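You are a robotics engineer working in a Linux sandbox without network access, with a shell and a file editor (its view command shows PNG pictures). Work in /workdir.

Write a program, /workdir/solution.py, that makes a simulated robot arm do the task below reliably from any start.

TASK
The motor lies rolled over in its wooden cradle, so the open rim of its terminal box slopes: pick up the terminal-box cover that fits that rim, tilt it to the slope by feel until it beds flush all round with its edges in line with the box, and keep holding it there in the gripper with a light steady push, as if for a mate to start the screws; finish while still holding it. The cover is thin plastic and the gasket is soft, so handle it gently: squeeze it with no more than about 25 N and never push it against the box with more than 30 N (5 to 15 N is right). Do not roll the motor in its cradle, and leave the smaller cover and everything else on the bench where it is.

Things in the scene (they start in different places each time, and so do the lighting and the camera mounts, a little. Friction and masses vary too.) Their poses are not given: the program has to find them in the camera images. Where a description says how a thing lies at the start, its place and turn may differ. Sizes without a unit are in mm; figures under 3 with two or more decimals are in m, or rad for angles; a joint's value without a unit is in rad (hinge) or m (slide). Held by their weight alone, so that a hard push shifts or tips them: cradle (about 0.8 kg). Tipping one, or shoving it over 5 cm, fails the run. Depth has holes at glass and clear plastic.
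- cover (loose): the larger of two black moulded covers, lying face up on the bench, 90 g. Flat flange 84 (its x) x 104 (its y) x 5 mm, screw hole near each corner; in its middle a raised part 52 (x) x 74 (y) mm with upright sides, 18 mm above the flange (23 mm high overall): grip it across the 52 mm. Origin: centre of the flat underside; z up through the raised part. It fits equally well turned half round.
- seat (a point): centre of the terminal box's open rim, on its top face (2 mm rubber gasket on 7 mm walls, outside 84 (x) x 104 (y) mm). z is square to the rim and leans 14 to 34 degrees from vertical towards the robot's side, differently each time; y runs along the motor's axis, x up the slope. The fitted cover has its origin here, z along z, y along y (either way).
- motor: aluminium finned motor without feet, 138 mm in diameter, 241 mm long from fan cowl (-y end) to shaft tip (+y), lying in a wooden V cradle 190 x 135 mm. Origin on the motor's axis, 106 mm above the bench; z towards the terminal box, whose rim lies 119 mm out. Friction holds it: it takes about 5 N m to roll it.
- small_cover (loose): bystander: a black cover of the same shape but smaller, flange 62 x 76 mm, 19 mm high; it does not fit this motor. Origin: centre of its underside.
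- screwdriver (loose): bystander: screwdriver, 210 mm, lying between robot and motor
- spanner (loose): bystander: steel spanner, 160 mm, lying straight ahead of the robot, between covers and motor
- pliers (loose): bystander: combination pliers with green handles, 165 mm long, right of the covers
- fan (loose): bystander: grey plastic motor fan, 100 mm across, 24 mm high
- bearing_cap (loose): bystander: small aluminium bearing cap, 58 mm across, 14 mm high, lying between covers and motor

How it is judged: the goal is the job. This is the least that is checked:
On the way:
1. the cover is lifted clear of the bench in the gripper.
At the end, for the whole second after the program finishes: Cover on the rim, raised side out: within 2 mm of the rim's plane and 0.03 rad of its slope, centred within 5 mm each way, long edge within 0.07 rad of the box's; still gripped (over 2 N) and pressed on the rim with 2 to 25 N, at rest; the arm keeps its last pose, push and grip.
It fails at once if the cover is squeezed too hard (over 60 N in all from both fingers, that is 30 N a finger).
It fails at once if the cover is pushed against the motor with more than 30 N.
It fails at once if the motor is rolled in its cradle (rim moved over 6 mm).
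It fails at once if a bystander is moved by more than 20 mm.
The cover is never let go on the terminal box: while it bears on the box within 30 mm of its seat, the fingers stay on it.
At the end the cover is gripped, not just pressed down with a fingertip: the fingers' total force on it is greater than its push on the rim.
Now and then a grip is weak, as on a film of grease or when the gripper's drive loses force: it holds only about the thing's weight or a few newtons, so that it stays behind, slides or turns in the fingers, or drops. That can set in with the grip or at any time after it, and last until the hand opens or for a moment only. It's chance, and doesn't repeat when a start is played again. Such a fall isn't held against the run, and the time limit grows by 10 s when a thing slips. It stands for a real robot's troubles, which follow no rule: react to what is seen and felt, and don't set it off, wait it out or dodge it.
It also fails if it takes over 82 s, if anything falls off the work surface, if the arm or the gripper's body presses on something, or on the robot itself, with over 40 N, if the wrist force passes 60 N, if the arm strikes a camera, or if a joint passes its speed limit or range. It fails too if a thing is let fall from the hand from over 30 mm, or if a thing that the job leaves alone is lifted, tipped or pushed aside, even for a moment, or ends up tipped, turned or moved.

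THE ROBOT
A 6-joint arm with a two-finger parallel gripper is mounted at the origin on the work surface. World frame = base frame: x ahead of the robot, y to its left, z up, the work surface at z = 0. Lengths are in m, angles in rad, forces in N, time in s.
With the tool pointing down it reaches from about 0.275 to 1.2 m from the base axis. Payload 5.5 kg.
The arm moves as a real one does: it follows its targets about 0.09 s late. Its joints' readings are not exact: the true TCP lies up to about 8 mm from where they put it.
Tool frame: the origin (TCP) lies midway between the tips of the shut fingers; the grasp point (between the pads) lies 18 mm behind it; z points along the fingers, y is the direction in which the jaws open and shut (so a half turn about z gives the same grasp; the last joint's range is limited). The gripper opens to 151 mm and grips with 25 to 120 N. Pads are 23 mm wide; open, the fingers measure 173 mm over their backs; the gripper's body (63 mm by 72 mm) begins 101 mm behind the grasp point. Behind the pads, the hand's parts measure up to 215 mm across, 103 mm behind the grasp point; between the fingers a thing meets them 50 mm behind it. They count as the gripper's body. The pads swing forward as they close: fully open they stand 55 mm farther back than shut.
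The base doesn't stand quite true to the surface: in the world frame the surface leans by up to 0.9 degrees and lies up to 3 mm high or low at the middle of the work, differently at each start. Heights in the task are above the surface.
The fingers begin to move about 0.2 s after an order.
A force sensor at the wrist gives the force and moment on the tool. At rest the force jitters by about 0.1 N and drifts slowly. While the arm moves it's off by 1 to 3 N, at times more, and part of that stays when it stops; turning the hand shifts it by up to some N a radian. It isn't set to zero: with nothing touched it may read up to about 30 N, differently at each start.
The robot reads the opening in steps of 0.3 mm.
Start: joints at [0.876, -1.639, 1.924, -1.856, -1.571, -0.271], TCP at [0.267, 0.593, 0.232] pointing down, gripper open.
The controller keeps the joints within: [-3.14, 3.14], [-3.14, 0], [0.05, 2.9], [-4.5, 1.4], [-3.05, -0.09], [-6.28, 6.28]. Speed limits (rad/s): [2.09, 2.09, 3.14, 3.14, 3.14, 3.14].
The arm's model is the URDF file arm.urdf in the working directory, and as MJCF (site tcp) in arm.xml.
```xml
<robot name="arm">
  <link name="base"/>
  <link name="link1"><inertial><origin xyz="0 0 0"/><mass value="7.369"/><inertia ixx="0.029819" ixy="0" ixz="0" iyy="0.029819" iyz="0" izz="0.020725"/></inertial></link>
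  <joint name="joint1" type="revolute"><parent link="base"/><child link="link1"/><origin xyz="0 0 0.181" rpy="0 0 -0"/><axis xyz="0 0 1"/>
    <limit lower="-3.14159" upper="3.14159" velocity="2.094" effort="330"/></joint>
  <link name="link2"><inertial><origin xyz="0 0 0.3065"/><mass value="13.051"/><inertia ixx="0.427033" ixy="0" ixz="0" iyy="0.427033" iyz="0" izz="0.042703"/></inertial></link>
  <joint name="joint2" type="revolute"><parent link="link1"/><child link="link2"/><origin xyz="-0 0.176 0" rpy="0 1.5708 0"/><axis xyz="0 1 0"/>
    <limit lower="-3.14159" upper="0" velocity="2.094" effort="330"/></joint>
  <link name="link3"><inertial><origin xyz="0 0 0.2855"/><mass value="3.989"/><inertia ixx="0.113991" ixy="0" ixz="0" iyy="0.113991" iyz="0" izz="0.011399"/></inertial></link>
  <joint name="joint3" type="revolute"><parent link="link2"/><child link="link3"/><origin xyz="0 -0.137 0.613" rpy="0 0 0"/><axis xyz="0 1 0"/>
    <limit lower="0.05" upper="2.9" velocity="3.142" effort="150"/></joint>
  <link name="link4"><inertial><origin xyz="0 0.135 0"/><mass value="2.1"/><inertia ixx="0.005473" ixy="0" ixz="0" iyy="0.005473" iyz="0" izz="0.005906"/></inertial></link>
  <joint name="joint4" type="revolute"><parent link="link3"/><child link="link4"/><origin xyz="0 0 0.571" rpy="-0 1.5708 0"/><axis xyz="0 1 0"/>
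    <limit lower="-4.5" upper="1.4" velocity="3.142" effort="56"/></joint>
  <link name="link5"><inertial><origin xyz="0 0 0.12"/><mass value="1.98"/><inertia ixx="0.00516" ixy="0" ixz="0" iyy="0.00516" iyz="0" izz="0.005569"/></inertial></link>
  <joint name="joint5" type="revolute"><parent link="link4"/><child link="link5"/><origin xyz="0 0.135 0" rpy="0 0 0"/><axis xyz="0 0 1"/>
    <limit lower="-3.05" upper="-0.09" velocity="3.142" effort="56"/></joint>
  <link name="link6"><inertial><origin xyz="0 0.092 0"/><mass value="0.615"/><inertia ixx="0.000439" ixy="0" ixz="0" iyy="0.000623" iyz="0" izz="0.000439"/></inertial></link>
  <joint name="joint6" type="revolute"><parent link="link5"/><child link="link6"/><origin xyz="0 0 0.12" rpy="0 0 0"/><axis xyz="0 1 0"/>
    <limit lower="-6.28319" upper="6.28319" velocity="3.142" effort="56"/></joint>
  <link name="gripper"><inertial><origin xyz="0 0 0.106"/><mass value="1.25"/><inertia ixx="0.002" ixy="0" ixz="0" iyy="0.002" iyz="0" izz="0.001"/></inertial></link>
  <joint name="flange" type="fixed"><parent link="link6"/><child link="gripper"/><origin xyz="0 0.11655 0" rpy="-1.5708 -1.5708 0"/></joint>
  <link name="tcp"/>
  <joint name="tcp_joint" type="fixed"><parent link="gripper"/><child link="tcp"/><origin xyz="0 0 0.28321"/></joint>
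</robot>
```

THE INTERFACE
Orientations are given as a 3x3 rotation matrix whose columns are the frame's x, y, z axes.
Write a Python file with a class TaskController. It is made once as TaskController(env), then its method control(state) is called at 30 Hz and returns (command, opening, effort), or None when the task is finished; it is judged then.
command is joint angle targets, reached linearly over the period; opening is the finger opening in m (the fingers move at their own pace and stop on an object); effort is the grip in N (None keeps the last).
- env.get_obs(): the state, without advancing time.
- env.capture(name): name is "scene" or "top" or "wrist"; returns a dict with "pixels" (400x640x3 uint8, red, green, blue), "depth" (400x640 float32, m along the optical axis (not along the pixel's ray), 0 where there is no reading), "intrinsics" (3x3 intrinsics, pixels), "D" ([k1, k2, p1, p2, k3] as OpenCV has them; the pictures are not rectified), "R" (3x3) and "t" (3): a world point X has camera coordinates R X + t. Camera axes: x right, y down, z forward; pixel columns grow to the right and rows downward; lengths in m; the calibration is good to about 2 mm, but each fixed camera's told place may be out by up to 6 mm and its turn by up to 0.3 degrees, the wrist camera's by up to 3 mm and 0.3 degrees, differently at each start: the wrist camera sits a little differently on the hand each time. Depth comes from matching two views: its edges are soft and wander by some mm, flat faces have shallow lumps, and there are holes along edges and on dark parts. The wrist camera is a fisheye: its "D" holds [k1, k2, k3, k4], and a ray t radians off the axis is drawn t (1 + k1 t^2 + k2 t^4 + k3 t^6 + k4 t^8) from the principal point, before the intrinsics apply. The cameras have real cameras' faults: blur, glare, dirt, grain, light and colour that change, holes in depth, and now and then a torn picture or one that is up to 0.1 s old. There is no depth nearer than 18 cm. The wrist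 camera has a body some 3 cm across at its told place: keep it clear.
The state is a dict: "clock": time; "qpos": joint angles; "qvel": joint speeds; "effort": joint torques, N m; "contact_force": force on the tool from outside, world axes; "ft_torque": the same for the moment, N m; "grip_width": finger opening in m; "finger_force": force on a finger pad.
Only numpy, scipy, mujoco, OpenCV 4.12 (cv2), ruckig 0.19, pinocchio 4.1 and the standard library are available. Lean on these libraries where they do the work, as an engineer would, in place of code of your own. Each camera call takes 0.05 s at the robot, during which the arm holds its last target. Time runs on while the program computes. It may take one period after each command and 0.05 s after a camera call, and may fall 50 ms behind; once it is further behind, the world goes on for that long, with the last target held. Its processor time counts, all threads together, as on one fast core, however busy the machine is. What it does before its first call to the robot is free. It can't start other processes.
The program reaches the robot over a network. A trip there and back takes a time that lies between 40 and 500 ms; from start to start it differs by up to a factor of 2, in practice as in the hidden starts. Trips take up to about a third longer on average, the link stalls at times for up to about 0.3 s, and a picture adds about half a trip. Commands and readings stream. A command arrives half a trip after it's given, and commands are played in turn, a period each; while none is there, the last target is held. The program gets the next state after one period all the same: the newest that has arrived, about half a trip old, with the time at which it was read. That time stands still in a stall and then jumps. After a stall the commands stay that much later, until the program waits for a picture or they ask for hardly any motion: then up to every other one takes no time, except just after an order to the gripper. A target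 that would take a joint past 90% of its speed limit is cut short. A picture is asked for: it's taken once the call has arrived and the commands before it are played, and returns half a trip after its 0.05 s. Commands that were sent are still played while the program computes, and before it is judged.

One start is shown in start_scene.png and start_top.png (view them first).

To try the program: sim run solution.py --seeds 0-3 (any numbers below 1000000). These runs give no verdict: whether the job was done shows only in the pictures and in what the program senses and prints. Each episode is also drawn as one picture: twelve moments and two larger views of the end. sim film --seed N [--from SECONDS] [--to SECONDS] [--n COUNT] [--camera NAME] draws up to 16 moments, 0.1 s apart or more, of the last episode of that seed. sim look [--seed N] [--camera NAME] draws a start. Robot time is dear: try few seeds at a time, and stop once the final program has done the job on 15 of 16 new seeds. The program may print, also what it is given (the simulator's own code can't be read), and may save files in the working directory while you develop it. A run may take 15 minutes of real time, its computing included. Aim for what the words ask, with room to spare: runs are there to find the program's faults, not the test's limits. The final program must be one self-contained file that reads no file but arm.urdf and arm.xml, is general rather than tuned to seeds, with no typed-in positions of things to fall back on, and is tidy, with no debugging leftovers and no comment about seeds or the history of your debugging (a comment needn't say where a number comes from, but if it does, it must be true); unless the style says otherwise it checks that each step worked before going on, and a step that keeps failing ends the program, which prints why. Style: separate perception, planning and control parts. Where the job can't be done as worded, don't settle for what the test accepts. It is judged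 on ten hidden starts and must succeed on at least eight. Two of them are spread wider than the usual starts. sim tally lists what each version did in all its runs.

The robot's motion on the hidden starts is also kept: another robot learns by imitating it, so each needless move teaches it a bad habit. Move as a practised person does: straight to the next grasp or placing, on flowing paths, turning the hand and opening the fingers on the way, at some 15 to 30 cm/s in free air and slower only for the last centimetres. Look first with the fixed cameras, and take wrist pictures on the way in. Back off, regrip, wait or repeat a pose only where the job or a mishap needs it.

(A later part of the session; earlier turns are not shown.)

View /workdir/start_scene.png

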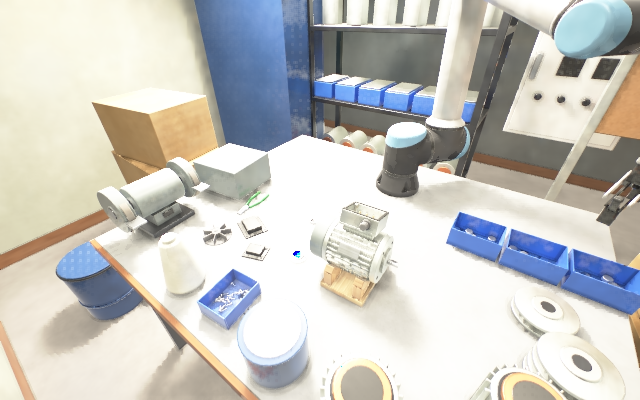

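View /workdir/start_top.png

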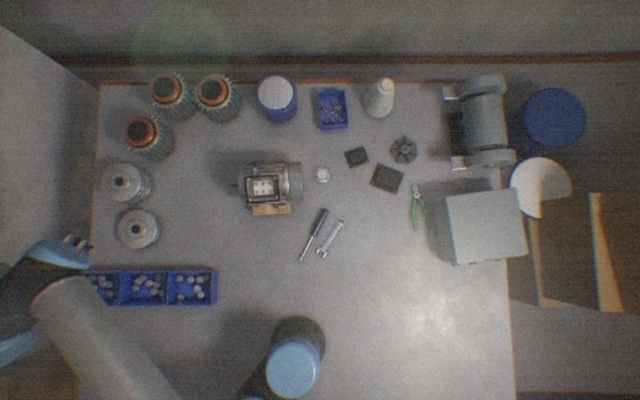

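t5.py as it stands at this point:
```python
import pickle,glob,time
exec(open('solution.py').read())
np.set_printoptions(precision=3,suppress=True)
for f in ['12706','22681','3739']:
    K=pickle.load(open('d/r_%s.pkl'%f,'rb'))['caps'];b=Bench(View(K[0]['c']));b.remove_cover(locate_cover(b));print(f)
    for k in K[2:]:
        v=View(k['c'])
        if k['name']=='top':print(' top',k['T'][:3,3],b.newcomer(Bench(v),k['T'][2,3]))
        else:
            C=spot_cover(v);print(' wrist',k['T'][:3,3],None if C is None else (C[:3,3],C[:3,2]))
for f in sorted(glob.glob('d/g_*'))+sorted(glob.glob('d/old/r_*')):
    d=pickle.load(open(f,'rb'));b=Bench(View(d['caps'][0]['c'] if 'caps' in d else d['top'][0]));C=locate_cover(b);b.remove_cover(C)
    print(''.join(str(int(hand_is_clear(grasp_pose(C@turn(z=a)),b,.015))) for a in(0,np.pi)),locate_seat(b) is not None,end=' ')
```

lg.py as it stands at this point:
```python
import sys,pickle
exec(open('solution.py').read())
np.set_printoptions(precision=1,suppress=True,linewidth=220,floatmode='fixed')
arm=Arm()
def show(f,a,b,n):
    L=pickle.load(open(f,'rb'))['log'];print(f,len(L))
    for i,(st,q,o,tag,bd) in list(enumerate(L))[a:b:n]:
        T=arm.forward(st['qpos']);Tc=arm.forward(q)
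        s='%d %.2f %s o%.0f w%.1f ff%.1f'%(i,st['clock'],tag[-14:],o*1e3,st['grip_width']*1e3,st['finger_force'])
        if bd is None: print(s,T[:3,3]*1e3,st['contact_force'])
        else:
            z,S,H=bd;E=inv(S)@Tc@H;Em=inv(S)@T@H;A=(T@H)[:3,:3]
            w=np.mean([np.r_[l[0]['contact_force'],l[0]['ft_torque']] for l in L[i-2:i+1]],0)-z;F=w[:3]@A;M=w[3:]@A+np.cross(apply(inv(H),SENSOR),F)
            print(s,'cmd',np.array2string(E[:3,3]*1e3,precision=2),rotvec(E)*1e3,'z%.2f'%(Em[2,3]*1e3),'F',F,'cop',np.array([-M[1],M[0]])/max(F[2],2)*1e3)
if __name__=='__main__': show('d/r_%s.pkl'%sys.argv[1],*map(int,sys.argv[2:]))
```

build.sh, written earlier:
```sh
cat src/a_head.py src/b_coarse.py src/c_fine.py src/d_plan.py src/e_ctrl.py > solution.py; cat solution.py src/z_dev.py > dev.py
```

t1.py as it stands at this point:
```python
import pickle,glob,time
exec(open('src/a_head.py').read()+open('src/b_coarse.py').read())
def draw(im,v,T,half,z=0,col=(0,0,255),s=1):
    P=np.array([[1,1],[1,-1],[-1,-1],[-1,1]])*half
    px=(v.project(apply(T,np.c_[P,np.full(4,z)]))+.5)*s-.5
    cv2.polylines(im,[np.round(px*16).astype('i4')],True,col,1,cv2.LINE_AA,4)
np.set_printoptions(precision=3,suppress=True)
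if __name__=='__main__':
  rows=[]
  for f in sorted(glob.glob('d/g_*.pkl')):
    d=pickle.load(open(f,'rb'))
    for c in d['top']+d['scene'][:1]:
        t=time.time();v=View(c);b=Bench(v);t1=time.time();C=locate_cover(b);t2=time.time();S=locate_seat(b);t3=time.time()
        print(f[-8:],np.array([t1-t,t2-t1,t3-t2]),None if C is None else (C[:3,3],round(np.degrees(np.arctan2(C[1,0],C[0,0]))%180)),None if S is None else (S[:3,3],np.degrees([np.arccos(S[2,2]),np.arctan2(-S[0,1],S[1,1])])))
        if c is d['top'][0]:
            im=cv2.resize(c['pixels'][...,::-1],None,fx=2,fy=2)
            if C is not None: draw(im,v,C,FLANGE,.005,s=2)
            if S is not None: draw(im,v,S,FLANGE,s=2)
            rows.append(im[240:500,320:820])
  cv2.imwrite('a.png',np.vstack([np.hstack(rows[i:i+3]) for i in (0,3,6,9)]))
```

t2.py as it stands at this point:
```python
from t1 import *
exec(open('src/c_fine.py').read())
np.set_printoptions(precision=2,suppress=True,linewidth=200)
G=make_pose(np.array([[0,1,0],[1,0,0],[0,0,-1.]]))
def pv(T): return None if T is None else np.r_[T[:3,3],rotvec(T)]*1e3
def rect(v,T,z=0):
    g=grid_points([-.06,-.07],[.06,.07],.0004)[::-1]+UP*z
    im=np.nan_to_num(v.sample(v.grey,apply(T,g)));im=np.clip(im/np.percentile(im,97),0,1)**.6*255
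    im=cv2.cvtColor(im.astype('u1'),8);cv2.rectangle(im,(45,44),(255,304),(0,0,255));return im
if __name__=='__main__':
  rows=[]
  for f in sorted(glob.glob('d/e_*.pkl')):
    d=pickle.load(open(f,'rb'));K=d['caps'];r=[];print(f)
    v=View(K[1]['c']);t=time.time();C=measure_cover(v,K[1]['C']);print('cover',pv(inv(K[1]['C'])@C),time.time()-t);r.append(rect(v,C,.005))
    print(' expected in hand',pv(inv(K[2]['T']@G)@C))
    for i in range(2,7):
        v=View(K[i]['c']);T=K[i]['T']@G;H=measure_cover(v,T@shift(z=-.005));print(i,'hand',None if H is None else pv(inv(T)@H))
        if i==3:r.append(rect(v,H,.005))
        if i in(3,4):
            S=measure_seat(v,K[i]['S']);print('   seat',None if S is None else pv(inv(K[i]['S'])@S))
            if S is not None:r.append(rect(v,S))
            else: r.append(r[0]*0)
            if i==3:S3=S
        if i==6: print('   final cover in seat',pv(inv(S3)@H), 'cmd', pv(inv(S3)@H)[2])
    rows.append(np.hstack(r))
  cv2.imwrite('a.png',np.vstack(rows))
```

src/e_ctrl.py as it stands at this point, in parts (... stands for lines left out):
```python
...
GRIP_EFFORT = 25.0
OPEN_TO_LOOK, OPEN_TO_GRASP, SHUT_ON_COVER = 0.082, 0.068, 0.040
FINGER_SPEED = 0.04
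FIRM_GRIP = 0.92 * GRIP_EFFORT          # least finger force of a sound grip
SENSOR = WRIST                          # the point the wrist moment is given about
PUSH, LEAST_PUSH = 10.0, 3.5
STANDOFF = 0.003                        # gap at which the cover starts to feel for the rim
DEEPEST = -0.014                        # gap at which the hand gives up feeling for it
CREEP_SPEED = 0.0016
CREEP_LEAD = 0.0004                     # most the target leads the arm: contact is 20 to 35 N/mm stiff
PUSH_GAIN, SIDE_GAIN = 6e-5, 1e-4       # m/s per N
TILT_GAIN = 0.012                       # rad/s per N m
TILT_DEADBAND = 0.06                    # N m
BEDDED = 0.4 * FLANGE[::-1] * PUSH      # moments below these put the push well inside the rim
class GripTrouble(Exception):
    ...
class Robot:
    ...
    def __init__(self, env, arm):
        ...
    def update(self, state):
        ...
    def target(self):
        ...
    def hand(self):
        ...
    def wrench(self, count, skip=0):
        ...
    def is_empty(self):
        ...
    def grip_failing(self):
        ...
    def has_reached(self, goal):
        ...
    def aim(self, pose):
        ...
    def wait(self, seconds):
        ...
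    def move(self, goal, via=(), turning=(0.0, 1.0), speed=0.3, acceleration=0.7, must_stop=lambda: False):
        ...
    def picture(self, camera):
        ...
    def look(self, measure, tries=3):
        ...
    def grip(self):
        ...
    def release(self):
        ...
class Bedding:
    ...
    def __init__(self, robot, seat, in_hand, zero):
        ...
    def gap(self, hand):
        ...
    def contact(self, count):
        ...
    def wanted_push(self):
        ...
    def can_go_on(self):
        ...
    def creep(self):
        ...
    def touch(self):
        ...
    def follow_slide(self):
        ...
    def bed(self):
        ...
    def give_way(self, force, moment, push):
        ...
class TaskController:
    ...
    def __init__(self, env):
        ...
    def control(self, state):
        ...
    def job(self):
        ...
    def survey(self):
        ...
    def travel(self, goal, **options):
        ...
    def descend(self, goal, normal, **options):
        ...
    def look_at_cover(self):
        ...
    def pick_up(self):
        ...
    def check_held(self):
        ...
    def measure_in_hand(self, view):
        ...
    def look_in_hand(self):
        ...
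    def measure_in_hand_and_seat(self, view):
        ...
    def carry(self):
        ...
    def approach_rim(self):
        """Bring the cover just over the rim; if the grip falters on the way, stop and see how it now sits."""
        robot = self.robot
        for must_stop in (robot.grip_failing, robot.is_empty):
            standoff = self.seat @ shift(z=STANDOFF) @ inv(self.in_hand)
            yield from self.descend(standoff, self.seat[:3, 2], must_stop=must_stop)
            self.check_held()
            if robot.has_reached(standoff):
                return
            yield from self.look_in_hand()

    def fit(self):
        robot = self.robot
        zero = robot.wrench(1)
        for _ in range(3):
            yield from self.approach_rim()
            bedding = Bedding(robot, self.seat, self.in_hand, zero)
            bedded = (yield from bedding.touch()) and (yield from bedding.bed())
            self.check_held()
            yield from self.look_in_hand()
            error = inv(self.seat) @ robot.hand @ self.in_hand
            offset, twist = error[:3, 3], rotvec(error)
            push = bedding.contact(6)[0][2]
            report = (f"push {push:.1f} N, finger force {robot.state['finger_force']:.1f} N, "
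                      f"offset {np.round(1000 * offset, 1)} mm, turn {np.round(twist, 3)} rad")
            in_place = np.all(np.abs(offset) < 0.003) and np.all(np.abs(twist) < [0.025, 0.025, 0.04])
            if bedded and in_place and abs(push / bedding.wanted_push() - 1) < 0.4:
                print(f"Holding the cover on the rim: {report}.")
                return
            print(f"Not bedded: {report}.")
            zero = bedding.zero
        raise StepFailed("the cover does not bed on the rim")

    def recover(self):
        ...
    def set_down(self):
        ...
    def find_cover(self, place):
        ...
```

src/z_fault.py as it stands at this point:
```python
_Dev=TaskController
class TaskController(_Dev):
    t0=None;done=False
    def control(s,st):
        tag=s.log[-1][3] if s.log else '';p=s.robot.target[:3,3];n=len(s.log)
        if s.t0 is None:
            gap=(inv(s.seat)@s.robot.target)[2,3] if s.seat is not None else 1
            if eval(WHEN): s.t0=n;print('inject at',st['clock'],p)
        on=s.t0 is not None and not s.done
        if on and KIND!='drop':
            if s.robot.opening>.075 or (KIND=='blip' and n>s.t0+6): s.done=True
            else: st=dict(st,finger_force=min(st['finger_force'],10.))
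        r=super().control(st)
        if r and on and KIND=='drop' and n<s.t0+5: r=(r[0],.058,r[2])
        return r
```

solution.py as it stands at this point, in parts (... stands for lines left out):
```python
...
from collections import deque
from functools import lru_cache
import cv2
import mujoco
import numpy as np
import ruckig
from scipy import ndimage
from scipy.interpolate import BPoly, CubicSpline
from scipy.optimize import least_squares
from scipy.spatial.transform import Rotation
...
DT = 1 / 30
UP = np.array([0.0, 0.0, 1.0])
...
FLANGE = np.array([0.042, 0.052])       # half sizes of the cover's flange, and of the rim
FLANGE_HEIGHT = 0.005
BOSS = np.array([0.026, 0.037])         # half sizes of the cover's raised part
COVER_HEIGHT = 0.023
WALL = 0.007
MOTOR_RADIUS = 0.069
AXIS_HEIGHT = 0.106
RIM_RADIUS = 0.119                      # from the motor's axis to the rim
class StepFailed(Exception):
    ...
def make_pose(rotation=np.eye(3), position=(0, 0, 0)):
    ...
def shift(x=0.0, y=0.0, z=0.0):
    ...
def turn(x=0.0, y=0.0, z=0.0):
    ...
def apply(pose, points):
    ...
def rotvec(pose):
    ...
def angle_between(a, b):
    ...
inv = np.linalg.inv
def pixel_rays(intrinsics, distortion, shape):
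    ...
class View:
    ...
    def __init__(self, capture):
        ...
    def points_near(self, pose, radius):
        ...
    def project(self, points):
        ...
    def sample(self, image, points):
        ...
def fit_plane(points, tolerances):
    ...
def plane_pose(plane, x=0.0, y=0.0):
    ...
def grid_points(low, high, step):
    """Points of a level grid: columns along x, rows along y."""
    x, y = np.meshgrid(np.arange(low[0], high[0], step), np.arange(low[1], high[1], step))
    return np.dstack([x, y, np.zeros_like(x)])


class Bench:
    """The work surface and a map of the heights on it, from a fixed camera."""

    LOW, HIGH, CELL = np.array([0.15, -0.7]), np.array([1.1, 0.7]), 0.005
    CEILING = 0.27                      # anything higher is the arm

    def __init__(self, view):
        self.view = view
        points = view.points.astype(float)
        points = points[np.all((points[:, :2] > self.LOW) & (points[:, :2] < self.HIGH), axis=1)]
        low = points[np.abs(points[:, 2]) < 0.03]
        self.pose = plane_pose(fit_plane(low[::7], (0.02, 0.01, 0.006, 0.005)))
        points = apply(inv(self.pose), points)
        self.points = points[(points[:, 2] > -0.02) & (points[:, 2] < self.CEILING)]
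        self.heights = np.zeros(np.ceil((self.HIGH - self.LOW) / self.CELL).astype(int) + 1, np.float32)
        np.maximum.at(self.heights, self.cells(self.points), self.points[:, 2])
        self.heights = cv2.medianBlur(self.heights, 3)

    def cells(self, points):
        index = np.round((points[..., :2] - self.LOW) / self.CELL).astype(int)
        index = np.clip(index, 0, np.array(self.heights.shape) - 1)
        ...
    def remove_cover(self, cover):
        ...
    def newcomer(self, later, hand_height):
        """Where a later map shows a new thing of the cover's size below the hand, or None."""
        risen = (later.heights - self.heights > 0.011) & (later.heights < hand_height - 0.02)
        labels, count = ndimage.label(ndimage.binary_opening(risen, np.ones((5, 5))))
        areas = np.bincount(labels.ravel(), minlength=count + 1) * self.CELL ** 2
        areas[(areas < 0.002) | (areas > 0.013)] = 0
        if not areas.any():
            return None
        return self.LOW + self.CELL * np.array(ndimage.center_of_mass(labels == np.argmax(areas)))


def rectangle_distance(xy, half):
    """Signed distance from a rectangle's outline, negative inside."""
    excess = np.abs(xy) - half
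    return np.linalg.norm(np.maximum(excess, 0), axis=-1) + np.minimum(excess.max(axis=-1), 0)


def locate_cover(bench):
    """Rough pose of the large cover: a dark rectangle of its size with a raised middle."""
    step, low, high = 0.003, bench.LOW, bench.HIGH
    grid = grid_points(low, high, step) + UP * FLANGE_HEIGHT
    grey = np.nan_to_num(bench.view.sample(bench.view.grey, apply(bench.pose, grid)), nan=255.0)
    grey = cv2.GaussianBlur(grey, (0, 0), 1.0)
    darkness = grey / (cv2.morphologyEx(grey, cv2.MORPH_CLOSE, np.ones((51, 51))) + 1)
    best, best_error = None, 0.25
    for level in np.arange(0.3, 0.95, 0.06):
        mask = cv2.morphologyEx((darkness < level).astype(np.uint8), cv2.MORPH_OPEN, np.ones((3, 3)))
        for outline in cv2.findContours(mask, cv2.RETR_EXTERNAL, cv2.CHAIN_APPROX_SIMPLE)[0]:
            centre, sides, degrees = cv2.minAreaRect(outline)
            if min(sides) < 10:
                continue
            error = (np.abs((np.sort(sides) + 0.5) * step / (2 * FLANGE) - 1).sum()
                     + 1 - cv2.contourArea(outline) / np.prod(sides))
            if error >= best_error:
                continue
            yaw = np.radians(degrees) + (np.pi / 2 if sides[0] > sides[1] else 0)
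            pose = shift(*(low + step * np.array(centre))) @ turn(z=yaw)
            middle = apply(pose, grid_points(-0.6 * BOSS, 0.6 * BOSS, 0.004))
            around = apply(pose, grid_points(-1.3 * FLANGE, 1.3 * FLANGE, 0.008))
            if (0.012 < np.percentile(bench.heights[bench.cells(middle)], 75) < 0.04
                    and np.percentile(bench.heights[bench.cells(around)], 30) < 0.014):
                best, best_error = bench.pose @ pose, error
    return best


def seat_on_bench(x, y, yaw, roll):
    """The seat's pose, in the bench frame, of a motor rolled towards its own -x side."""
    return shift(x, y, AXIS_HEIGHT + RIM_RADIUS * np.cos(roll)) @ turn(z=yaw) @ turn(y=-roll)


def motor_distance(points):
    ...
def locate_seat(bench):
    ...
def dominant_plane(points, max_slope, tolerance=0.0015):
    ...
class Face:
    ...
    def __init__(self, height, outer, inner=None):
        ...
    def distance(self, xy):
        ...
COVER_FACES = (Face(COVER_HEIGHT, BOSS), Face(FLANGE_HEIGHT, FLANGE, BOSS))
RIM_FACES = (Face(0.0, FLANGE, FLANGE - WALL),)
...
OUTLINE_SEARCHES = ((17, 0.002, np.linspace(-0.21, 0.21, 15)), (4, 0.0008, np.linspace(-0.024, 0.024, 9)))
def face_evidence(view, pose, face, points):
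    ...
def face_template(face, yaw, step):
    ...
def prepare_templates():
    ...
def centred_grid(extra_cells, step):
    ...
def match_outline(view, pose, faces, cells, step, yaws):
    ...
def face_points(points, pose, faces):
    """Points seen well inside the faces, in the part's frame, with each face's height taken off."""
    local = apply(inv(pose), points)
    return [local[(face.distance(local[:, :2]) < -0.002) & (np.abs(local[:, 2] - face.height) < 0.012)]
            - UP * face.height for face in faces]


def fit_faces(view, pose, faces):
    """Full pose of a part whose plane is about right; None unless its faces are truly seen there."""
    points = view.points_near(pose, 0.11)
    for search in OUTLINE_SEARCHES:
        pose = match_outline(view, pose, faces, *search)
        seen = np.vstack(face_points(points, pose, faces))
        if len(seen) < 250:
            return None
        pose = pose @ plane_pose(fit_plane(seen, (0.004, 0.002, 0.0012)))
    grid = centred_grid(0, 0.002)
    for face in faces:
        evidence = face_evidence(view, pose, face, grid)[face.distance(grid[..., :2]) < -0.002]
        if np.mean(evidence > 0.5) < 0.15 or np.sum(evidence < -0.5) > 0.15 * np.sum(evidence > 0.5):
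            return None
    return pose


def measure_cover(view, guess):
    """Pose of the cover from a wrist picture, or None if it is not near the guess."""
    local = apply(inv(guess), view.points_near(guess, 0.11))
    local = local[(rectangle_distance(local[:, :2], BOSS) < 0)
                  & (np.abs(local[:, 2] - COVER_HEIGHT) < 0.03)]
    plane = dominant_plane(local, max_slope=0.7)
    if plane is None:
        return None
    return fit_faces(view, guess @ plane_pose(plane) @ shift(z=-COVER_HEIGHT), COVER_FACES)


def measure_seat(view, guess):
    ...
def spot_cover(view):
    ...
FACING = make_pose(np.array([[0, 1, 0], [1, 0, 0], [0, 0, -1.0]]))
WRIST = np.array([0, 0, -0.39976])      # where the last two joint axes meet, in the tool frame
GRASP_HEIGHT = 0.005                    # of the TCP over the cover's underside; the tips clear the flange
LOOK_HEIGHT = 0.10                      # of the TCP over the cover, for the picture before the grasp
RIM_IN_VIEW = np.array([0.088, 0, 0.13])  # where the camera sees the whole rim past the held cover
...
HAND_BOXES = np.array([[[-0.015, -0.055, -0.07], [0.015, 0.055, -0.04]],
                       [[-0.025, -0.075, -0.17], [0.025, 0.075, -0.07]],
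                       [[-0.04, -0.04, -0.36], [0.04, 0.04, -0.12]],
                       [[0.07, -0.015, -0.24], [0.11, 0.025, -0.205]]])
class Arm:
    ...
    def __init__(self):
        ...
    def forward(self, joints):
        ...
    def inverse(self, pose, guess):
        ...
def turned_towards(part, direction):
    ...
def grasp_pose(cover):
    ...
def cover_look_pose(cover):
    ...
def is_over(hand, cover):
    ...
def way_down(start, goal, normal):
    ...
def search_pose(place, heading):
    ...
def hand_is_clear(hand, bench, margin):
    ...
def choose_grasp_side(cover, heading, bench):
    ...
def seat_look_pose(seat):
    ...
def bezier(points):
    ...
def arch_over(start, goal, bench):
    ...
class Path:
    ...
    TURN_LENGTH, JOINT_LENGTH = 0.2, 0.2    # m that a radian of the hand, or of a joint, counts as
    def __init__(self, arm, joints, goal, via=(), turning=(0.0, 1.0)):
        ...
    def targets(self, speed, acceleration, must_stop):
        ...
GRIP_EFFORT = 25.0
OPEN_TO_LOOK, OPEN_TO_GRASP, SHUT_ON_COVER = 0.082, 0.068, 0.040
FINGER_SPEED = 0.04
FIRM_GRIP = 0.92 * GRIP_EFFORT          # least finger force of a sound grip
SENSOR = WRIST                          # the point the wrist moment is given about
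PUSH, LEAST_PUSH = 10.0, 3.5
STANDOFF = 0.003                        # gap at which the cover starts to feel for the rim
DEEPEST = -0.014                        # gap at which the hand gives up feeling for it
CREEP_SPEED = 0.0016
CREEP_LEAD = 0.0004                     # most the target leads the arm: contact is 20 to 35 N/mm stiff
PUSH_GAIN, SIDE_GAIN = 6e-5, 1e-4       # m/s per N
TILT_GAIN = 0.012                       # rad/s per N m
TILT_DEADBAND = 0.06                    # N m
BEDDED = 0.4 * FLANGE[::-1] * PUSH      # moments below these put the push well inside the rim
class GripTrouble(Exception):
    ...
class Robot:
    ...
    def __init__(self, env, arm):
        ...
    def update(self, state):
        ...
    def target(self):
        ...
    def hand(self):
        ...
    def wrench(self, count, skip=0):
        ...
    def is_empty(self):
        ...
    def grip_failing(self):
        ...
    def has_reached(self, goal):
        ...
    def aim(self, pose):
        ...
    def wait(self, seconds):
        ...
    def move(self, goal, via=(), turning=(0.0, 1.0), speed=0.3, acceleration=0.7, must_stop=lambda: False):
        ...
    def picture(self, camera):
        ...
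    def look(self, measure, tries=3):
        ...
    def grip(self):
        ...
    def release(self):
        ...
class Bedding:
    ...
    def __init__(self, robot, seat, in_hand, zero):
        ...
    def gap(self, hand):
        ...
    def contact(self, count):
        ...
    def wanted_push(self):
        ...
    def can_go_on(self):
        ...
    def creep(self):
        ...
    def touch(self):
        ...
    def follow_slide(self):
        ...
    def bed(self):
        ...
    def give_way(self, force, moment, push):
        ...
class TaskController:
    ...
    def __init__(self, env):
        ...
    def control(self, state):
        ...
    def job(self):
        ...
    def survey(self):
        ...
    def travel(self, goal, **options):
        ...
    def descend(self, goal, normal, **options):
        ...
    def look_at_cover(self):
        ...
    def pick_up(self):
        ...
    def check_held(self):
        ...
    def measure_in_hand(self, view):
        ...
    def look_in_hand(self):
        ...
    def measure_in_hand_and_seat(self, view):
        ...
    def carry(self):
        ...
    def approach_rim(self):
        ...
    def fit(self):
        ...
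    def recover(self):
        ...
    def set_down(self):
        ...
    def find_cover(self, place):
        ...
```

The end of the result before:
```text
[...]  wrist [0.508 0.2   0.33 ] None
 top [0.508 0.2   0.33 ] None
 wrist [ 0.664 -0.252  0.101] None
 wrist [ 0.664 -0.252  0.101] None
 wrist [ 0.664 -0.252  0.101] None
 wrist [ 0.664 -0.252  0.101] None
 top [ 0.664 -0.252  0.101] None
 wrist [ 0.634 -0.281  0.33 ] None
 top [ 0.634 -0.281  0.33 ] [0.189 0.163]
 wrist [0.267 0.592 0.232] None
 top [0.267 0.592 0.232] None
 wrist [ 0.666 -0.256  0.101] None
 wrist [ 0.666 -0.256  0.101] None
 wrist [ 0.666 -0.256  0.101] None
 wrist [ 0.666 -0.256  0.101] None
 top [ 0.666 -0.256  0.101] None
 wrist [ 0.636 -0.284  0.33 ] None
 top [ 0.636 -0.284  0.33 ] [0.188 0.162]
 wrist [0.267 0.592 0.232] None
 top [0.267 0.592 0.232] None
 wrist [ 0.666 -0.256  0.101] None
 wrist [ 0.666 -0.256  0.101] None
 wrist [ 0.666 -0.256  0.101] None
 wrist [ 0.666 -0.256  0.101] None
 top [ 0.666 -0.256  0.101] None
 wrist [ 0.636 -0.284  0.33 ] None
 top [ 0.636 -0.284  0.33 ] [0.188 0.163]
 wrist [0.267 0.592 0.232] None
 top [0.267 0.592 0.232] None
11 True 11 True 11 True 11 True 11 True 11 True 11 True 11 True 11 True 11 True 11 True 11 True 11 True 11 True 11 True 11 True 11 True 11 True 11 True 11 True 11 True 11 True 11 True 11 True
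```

```bash
cd /workdir; python - <<'E'
s=open('src/b_coarse.py').read()
s=s.replace("""            yaw = np.radians(degrees) + (np.pi""","""            inside = cv2.getRectSubPix(darkness, (11, 11), centre).mean()
            if level > (inside + 1) / 2 + 0.04:     # a true edge lies half way between part and bench
                continue
            yaw = np.radians(degrees) + (np.pi""").replace("np.arange(0.3, 0.95, 0.06)","np.arange(0.35, 0.95, 0.04)")
s=s.replace("""        self.heights = cv2.medianBlur(self.heights, 3)
""","""        self.heights = cv2.medianBlur(self.heights, 3)
        self.seen = np.zeros(self.heights.shape, bool)
        self.seen[self.cells(self.points)] = True
        self.seen = ndimage.binary_closing(self.seen)
""")
s=s.replace("""        risen = (later.heights - self.heights > 0.011) & (later.heights < hand_height - 0.02)
""","""        places = self.LOW + self.CELL * np.dstack(np.indices(self.heights.shape))
        risen = (self.seen & (later.heights - self.heights > 0.011) & (later.heights < hand_height - 0.02)
                 & (np.linalg.norm(places, axis=2) > self.LEAST_REACH))
""").replace("return self.LOW + self.CELL * np.array(ndimage.center_of_mass(labels == np.argmax(areas)))","return places[labels == np.argmax(areas)].mean(axis=0)")
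s=s.replace("# anything higher is the arm\n","# anything higher is the arm\n    LEAST_REACH = 0.275\n")
open('src/b_coarse.py','w').write(s)
s=open('src/c_fine.py').read()
a=s.index("    grid = centred_grid(0, 0.002)");b=s.index("def measure_cover")
s=s[:a]+'''    return pose if all(face_is_seen(view, pose, face) for face in faces) else None


'''+s[b:]
s=s.replace("def fit_faces",'''def face_is_seen(view, pose, face):
    """Whether the face shows where it should be, and ends at its outer edge."""
    grid = centred_grid(0, 0.002)
    evidence = face_evidence(view, pose, face, grid)
    inside = evidence[face.distance(grid[..., :2]) < -0.002]
    outside = evidence[np.abs(rectangle_distance(grid[..., :2], face.outer) - 0.006) < 0.003]
    return (np.mean(inside > 0.5) > 0.12 and np.sum(inside < -0.5) < 0.15 * np.sum(inside > 0.5)
            and np.sum(outside > 0.5) < 0.5 * np.sum(outside < -0.5))


def fit_faces''')
open('src/c_fine.py','w').write(s)
E
sh build.sh; OMP_NUM_THREADS=1 python t5.py | awk '!s[$0]++' | grep -v "wrist.*None"; cat > t6.py <<'E'
import pickle,glob,time
src=open('solution.py').read().replace("best, best_error = None, 0.25","best, best_error = None, 0.7").replace("best, best_error = bench.pose @ pose, error","ALL.append((error,pose[:2,3]))").replace("    return (np.mean(inside > 0.5) > 0.12","    ST.append([np.mean(inside > 0.5),np.sum(inside < -0.5)/max(1,np.sum(inside > 0.5)),np.sum(outside > 0.5)/max(1,np.sum(outside < -0.5))])\n    return (np.mean(inside > 0.5) > 0.12")
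exec(src);np.set_printoptions(precision=3,suppress=True);ST=[];bad=0
for f in sorted(glob.glob('d/g_*'))+sorted(glob.glob('d/old/r_*'))+sorted(glob.glob('d/r_*')):
    d=pickle.load(open(f,'rb'));ALL=[];b=Bench(View(d['caps'][0]['c'] if 'caps' in d else d['top'][0]));locate_cover(b)
    ALL.sort(key=lambda a:a[0]);o=[a[0] for a in ALL if np.linalg.norm(a[1]-ALL[0][1])>.04]+[1]
    print('%.2f/%.2f'%(ALL[0][0],o[0]),end=' ')
    if 'caps' in d:
        K=d['caps'];v=View(K[1]['c']);bad+=measure_cover(v,K[1]['cover']) is None
        if 'old' in f and len(K)>3:
            k=K[-2];v=View(k['c']);bad+=measure_seat(v,k['seat']) is None
            for k in K[-2:]: bad+=measure_cover(View(k['c']),k['T']@k['in_hand']) is None
ST=np.array(ST);print('\nbad',bad,len(ST),ST.min(0),ST.max(0))
E
OMP_NUM_THREADS=1 python t6.py
```

```text
12706
 top [0.476 0.138 0.303] [0.436 0.055]
 top [ 0.683 -0.214  0.097] [0.433 0.056]
 top [ 0.709 -0.246  0.33 ] [0.434 0.054]
 top [ 0.682 -0.214  0.096] [0.434 0.055]
 top [ 0.708 -0.245  0.33 ] [0.433 0.058]
 top [ 0.682 -0.214  0.096] [0.434 0.054]
 top [ 0.708 -0.245  0.33 ] [0.434 0.053]
22681
 wrist [0.344 0.255 0.327] (array([0.339, 0.267, 0.317]), array([-0.479,  0.07 ,  0.875]))
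 top [0.345 0.257 0.326] None
 top [ 0.673 -0.252  0.102] None
 top [ 0.691 -0.288  0.33 ] None
 top [ 0.679 -0.253  0.102] None
 top [ 0.697 -0.288  0.33 ] None
 top [ 0.697 -0.289  0.33 ] None
3739
 wrist [0.507 0.198 0.332] (array([0.502, 0.21 , 0.322]), array([-0.413,  0.091,  0.906]))
 top [0.508 0.2   0.33 ] None
 top [ 0.664 -0.252  0.101] None
 top [ 0.634 -0.281  0.33 ] None
 top [0.267 0.592 0.232] None
 top [ 0.666 -0.256  0.101] None
 top [ 0.636 -0.284  0.33 ] None
11 True 11 True 11 True 11 True 11 True 11 True 11 True 11 True 11 True 11 True 11 True 11 True 11 True 11 True 11 True 11 True 11 True 11 True 11 True 11 True 11 True 11 True 11 True 11 True 
0.08/0.36 0.10/0.41 0.10/0.40 0.09/0.42 0.07/0.42 0.11/0.44 0.12/0.42 0.10/0.36 0.11/0.45 0.11/0.35 0.09/0.29 0.08/0.37 0.09/0.42 0.11/0.43 0.10/0.40 0.10/0.46 0.07/0.42 0.08/0.46 0.09/0.41 0.10/0.47 0.09/0.47 0.11/0.44 0.15/0.51 0.11/0.43 0.09/0.48 0.09/0.44 0.09/0.45 0.10/0.42 0.13/0.48 0.09/0.47 
bad 0 86 [0.319 0.    0.   ] [0.999 0.033 0.041]
```

```bash
cd /workdir; python - <<'E'
s=open('src/e_ctrl.py').read()
s=s.replace("""        zero = robot.wrench(1)
        for _ in range(3):
""","""        zero = robot.wrench(1)
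        for attempt in range(3):
            if attempt:
                yield from robot.move(shift(*(2 * STANDOFF * self.seat[:3, 2])) @ robot.target)
                yield from robot.wait(0.4)
""")
s=s.replace("""                return
            yield from self.look_in_hand()
""","""                return
            yield from self.look_in_hand()
            gap = (inv(self.seat) @ robot.target @ self.in_hand)[2, 3]
            if gap > 0.02 and robot.state["finger_force"] < PUSH / 2:
                raise GripTrouble("the grip is too weak to press it on")
""")
open('src/e_ctrl.py','w').write(s)
s=open('src/z_fault.py').read()
s=s.replace("if on and KIND!='drop':","if on and KIND in('weak','blip'):").replace("        return r\n","        if r and on and KIND=='loose': r=(r[0],.05195,r[2])\n        if on and KIND=='off': s.done=True;s.robot.aim(s.robot.target@shift(.005)@turn(.02))\n        return r\n")
open('src/z_fault.py','w').write(s)
E
sh build.sh; mv d/r_* d/old; rm f_*
mk(){ (cat dev.py; echo "KIND='$2';WHEN=\"$3\""; cat src/z_fault.py) > f_$1.py; sim run f_$1.py --seeds $4 > f_$1.out 2>&1; }
mk a drop "'carry' in tag and p[1]>-.05" 30-31; mk b loose "'touch' in tag and gap<.007" 38; mk c off "'touch' in tag" 39; mk d drop "'carry' in tag and p[2]>.08" 40;  tail -n 30 f_?.out
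```

```text
==> f_a.out <==
seed 30: ran (21.66 s, 0.65 s of it while the program computed)
  peaks (forces smoothed over 0.04 s; joint_speed as a share of its limit): {'wrist_N': 12.21, 'joint_speed': 0.4}
  printed:
    inject at 7.1333 [ 0.434 -0.047  0.204]
    Taking the cover again: it slipped out of the fingers.
    Holding the cover on the rim: push 8.4 N, finger force 26.9 N, offset [0.5 0.9 0.2] mm, turn [-0.001 -0.003  0.006] rad.
    d/r_12706.pkl
seed 31: ran (24.31 s, 0.78 s of it while the program computed)
  peaks (forces smoothed over 0.04 s; joint_speed as a share of its limit): {'wrist_N': 13.13, 'joint_speed': 0.54}
  printed:
    inject at 8.0667 [ 0.497 -0.046  0.228]
    Taking the cover again: it slipped out of the fingers.
    Holding the cover on the rim: push 10.2 N, finger force 27.0 N, offset [-0.3  0.   0.6] mm, turn [-0.001 -0.005 -0.006] rad.
    d/r_55430.pkl
seed 30 drawn, picture: /workdir/pics/film_38_30.png
seed 31 drawn, picture: /workdir/pics/film_38_31.png
2 run

==> f_b.out <==
seed 38: ran (16.67 s, 0.42 s of it while the program computed)
  peaks (forces smoothed over 0.04 s; joint_speed as a share of its limit): {'wrist_N': 4.34, 'joint_speed': 0.3}
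  printed:
    inject at 12.3167 [0.443 0.236 0.203]
    Holding the cover on the rim: push 3.0 N, finger force 1.4 N, offset [-0.1  0.7 -0. ] mm, turn [-0.004 -0.003  0.012] rad.
    d/r_63678.pkl
seed 38 drawn, picture: /workdir/pics/film_39_38.png
1 run

==> f_c.out <==
seed 39: ran (3.01 s, 0.16 s of it while the program computed)
  peaks (forces smoothed over 0.04 s; joint_speed as a share of its limit): {'wrist_N': 0.04, 'joint_speed': 0.0}
  printed:
    Stopped: the cover is not seen on the bench.
    d/r_62174.pkl
1 run

==> f_d.out <==
seed 40: ran (24.41 s, 0.71 s of it while the program computed)
  peaks (forces smoothed over 0.04 s; joint_speed as a share of its limit): {'wrist_N': 10.85, 'joint_speed': 0.45}
  printed:
    inject at 7.3833 [ 0.553 -0.222  0.088]
    Taking the cover again: it slipped out of the fingers.
    Holding the cover on the rim: push 9.9 N, finger force 27.0 N, offset [ 0.6 -0.   0.4] mm, turn [ 0.004 -0.007  0.006] rad.
    d/r_10353.pkl
seed 40 drawn, picture: /workdir/pics/film_41_40.png
1 run
```

```bash
cd /workdir; cat > t7.py <<'E'
import pickle
src=open('solution.py').read().replace("            if error >= best_error:\n","            if error<.6:print('%.2f'%level,low+step*np.array(centre),np.array(sides)*3,'%.2f'%error,cv2.getRectSubPix(darkness, (11, 11), centre).mean())\n            if error >= best_error:\n").replace("    best, best_error = None, 0.25","    global DK;DK=darkness\n    best, best_error = None, 0.25")
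exec(src);np.set_printoptions(precision=3,suppress=True)
K=pickle.load(open('d/r_62174.pkl','rb'))['caps'];c=K[0]['c'];b=Bench(View(c));locate_cover(b)
h=cv2.applyColorMap(np.clip(b.heights[::-1,::-1]/.04*255,0,255).astype('u1'),cv2.COLORMAP_TURBO)
im=cv2.resize(c['pixels'][...,::-1],None,fx=2,fy=2)
cv2.imwrite('a.png',np.vstack([im,np.hstack([cv2.resize(h,(640,435)),cv2.resize(cv2.cvtColor((DK.T[::-1,::-1]*255).astype('u1'),8),(640,435))])]))
E
python t7.py; python lg.py 63678 355 999 6
```

View /workdir/a.png

```text
0.51 [0.767 0.59 ] [72. 75.] 0.58 0.38118413
0.51 [0.935 0.5  ] [74.246 74.246] 0.59 0.38513654
0.51 [0.924 0.322] [75. 72.] 0.58 0.36106065
0.55 [0.767 0.59 ] [78. 75.] 0.52 0.38118413
0.55 [0.934 0.5  ] [78. 75.] 0.53 0.3851366
0.55 [0.922 0.323] [78. 75.] 0.52 0.3612716
0.59 [0.767 0.59 ] [78. 81.] 0.46 0.38118413
0.59 [0.934 0.5  ] [78. 81.] 0.48 0.3851366
0.59 [0.924 0.322] [81. 78.] 0.47 0.36106065
0.63 [0.771 0.588] [83.653 94.367] 0.35 0.3783995
0.63 [0.939 0.493] [82.373 99.846] 0.32 0.38249984
0.63 [0.924 0.323] [83.484 84.433] 0.41 0.3608688
0.71 [0.924 0.49 ] [105. 108.] 0.48 0.3908998
0.83 [ 0.611 -0.255] [108.682  89.809] 0.58 0.84541994
0.87 [ 0.61  -0.255] [111.324  92.406] 0.48 0.8424608
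0.87 [ 0.464 -0.312] [79.003 62.851] 0.59 0.8386329
0.91 [ 0.611 -0.255] [117.145  97.499] 0.41 0.84402436
0.91 [ 0.463 -0.311] [82.865 68.118] 0.47 0.83993363
d/r_63678.pkl 415
355 12.97 fit.touch o40 w51.9 ff1.1 cmd [-0.00 -0.00  1.04] [ 0.0  0.0 -0.0] z1.38 F [-0.1 -0.1  0.1] cop [31.3 18.3]
361 13.18 fit.touch o40 w51.9 ff1.1 cmd [-0.00 -0.00  0.72] [ 0.0  0.0 -0.0] z1.08 F [ 0.2  0.0 -0.1] cop [-34.9  -4.4]
367 13.38 fit.touch o40 w51.9 ff1.1 cmd [-0.00 -0.00  0.44] [ 0.0  0.0 -0.0] z0.75 F [0.1 0.1 0.1] cop [-11.9 -18.8]
373 13.57 fit.touch o40 w51.9 ff1.1 cmd [-0.00 -0.00  0.13] [ 0.0  0.0 -0.0] z0.48 F [0.1 0.2 0.3] cop [-18.4 -33.7]
379 13.76 fit.touch o40 w51.9 ff1.1 cmd [-0.00 -0.00 -0.19] [ 0.0  0.0 -0.0] z0.15 F [-0.0  0.1 -0.1] cop [  6.3 -15.8]
385 13.97 fit.touch o40 w51.9 ff1.1 cmd [-0.00 -0.00 -0.48] [ 0.0  0.0 -0.0] z-0.13 F [-0.0 -0.1  0.0] cop [ 6.2 18.3]
391 14.18 fit.touch.wait o40 w51.9 ff1.3 cmd [-0.00 -0.00 -0.75] [ 0.0  0.0 -0.0] z-0.42 F [-0.6  0.2  1.3] cop [ -8.8 -18.1]
397 14.35 fit.touch.wait o40 w51.9 ff1.5 cmd [-0.00 -0.00 -0.75] [ 0.0  0.0 -0.0] z-0.67 F [-1.6 -0.2  3.5] cop [-19.3  17.4]
403 14.58 fit.bed o40 w51.9 ff1.5 cmd [-0.03 -0.00 -0.75] [ 0.0  0.0 -0.0] z-0.76 F [-2.0 -0.2  3.8] cop [ 7.4 17.1]
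409 14.77 fit.bed o40 w51.9 ff1.5 cmd [-0.06 -0.01 -0.75] [ 0.0  0.0 -0.0] z-0.74 F [-1.9 -0.3  3.7] cop [ 5.8 26.5]
```

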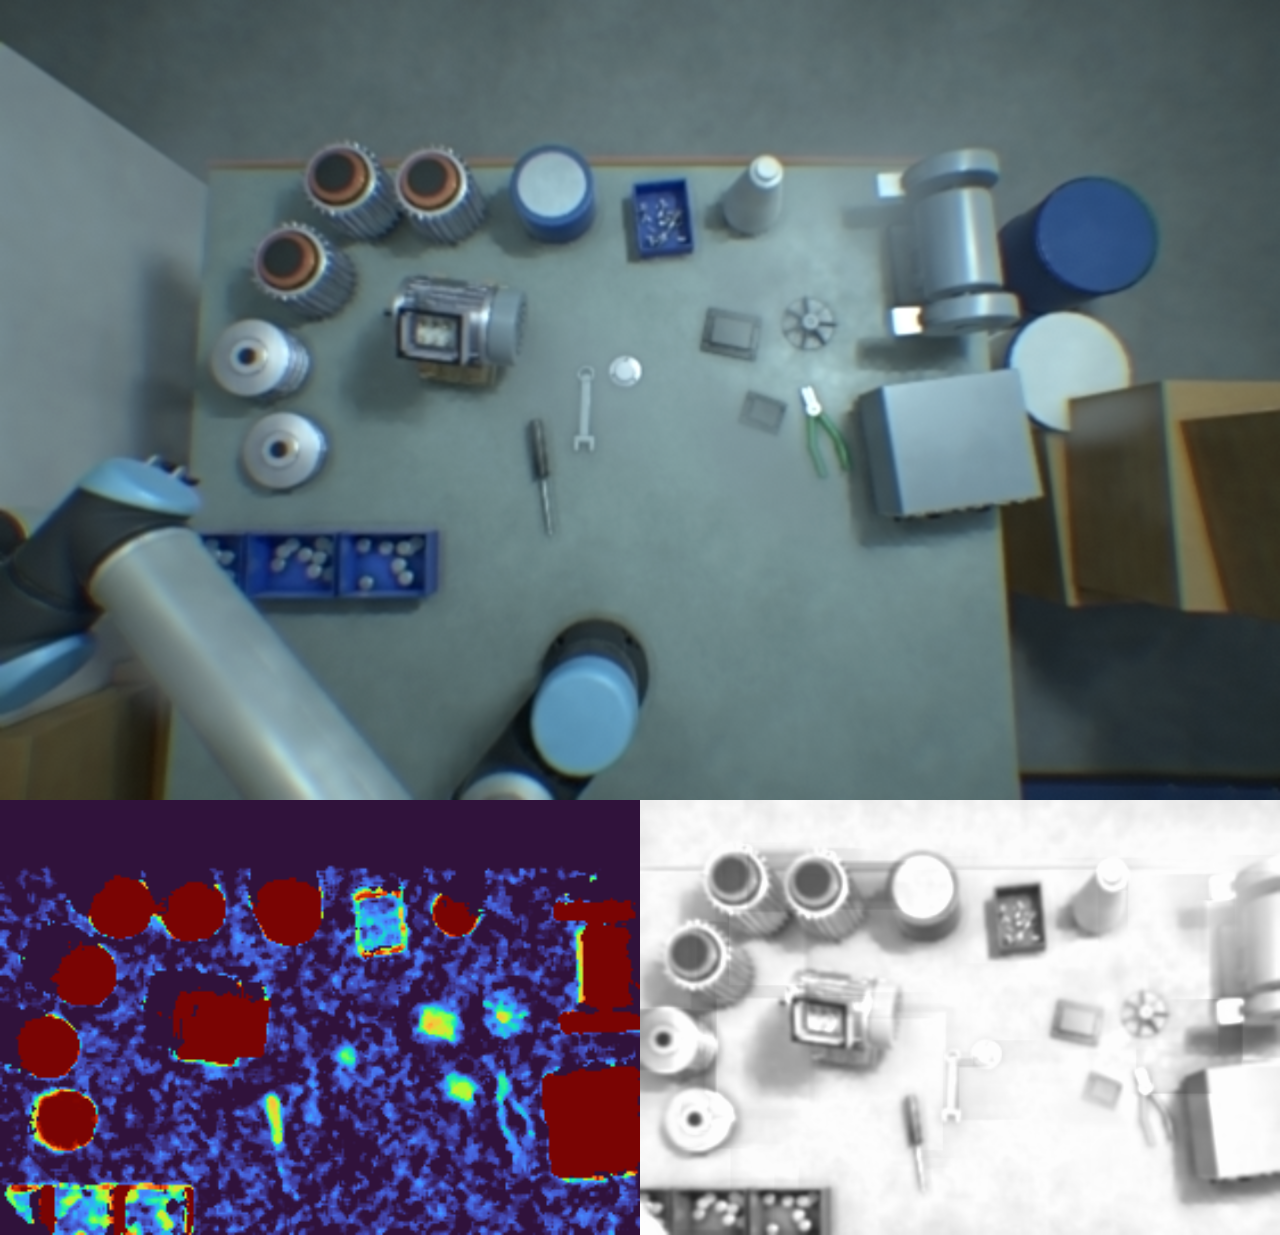

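```bash
cd /workdir; python - <<'E'
s=open('src/b_coarse.py').read()
s=s.replace('''def locate_cover(bench):
    """Rough pose of the large cover: a dark rectangle of its size with a raised middle."""''','''def cover_by_shade(bench):
    """A dark rectangle of the large cover's size with a raised middle, or None."""''')
s=s.replace('''def seat_on_bench''','''def cover_by_relief(bench):
    """Where the heights on the bench best match the large cover's, or None."""
    cells = bench.cells(bench.points)
    count, total = np.zeros((2, *bench.heights.shape), np.float32)
    np.add.at(count, cells, 1)
    np.add.at(total, cells, np.minimum(bench.points[:, 2], 0.05))
    weight, height = np.minimum(count, 1), total / np.maximum(count, 1)
    patch = bench.CELL * (np.dstack(np.indices((31, 31))) - 15)
    best, best_error = None, 0.3
    for yaw in np.linspace(0, np.pi, 36, endpoint=False):
        xy = patch @ turn(z=yaw)[:2, :2]
        boss, flange = rectangle_distance(xy, BOSS), rectangle_distance(xy, FLANGE)
        shape = ((COVER_HEIGHT - FLANGE_HEIGHT) * (1 - np.tanh(boss / 0.005))
                 + FLANGE_HEIGHT * (1 - np.tanh(flange / 0.005))) / 2
        window = flange < 0.008
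        seen, shared, expected = (
            cv2.filter2D(image, -1, (window * kernel).astype(np.float32))
            for image, kernel in ((weight * height ** 2, 1), (weight * height, shape), (weight, shape ** 2)))
        error = (seen - 2 * shared + expected) / np.maximum(expected, 1e-9)
        error[expected < 0.4 * np.sum(shape ** 2)] = np.inf
        cell = np.unravel_index(np.argmin(error), error.shape)
        if error[cell] < best_error:
            best, best_error = bench.pose @ shift(*(bench.LOW + bench.CELL * np.array(cell))) @ turn(z=yaw), error[cell]
    return best


def locate_cover(bench):
    """Rough pose of the large cover. Its shade gives the sharper outline but is lost in glare;
    its relief does not mind glare but has holes where the cover is very dark."""
    by_shade, by_relief = cover_by_shade(bench), cover_by_relief(bench)
    if by_shade is None or by_relief is not None and np.linalg.norm((by_shade - by_relief)[:3, 3]) > 0.02:
        return by_relief
    return by_shade


def seat_on_bench''')
open('src/b_coarse.py','w').write(s)
E
sh build.sh; cat > t8.py <<'E'
import pickle,glob,time
src=open('solution.py').read().replace("        if error[cell] < best_error:","        EE.append(error)\n        if error[cell] < best_error:")
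exec(src);np.set_printoptions(precision=1,suppress=True);seen=set()
for f in sorted(glob.glob('d/r_*'))+sorted(glob.glob('d/g_*'))+sorted(glob.glob('d/old/r_*')):
    d=pickle.load(open(f,'rb'));EE=[];b=Bench(View(d['caps'][0]['c'] if 'caps' in d else d['top'][0]));t=time.time();A=cover_by_relief(b);t=time.time()-t;B=cover_by_shade(b)
    E=np.min(EE,0);i,j=np.unravel_index(E.argmin(),E.shape);e=E.min();E[i-10:i+10,j-10:j+10]=9
    D=None if A is None or B is None else inv(B)@turned_towards(A,B[:3,1])
    print(f[-9:],'%.2f/%.2f t%.2f'%(e,E.min(),t),None if D is None else (D[:2,3]*1e3,round(np.degrees(rotvec(D)[2]))))
E
OMP_NUM_THREADS=1 python t8.py
```

```text
10353.pkl 0.09/0.30 t0.34 (array([ 1.2, -0.6]), 2)
12706.pkl 0.08/0.32 t0.34 (array([-0.5,  1.9]), 4)
55430.pkl 0.08/0.29 t0.35 (array([ 0.7, -0.7]), 6)
62174.pkl 0.10/0.27 t0.36 None
63678.pkl 0.07/0.37 t0.38 (array([-0.2,  0.4]), 1)
20654.pkl 0.08/0.33 t0.35 (array([1., 4.]), 5)
96842.pkl 0.08/0.32 t0.34 (array([0.9, 0.9]), -1)
55191.pkl 0.09/0.31 t0.32 (array([ 1.1, -2.5]), -5)
92774.pkl 0.08/0.26 t0.34 (array([-1.5, -1.1]), -1)
02062.pkl 0.08/0.29 t0.35 (array([ 3.9, -0. ]), 0)
13270.pkl 0.09/0.27 t0.35 (array([-1.9, -2.8]), -6)
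26399.pkl 0.09/0.32 t0.35 (array([2.1, 0.9]), 5)
90494.pkl 0.10/0.26 t0.36 (array([ 0., -3.]), -2)
48205.pkl 0.07/0.32 t0.37 (array([2.4, 1.6]), 3)
09627.pkl 0.09/0.37 t0.37 (array([-0.2,  1.4]), 0)
66648.pkl 0.09/0.39 t0.34 (array([ 3.8, -0.9]), 6)
14745.pkl 0.09/0.32 t0.34 (array([-2.7,  1.2]), 0)
11140.pkl 0.08/0.26 t0.35 (array([-1.5, -1.1]), -1)
12706.pkl 0.08/0.32 t0.35 (array([-0.5,  1.9]), 4)
14946.pkl 0.08/0.27 t0.35 (array([-1.3, -3.2]), -1)
_2061.pkl 0.09/0.31 t0.35 (array([ 1.1, -2.5]), -5)
21805.pkl 0.09/0.33 t0.35 (array([ 2.2, -3.4]), -2)
22681.pkl 0.10/0.29 t0.35 (array([-3.3, -4.4]), -5)
24502.pkl 0.08/0.29 t0.36 (array([ 3.9, -0. ]), 0)
28994.pkl 0.09/0.33 t0.36 (array([-1.7, -2.1]), 2)
30716.pkl 0.08/0.37 t0.37 (array([ 0.2, -3.6]), 1)
34216.pkl 0.06/0.32 t0.33 (array([-1.6, -1.1]), -3)
_3739.pkl 0.08/0.39 t0.34 (array([ 2.1, -1.1]), 0)
42686.pkl 0.08/0.35 t0.34 (array([ 3.9, -2.7]), 7)
_5445.pkl 0.11/0.28 t0.34 (array([-0.9,  1.7]), 5)
57436.pkl 0.09/0.32 t0.33 (array([-0.5, -2.8]), 2)
61792.pkl 0.09/0.27 t0.33 (array([-1.9, -2.8]), -6)
69605.pkl 0.10/0.29 t0.34 (array([0.4, 0.1]), -3)
79401.pkl 0.09/0.26 t0.34 (array([-4.7, -0.2]), -2)
_8858.pkl 0.07/0.36 t0.33 (array([ 1.2, -0.8]), 1)
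```

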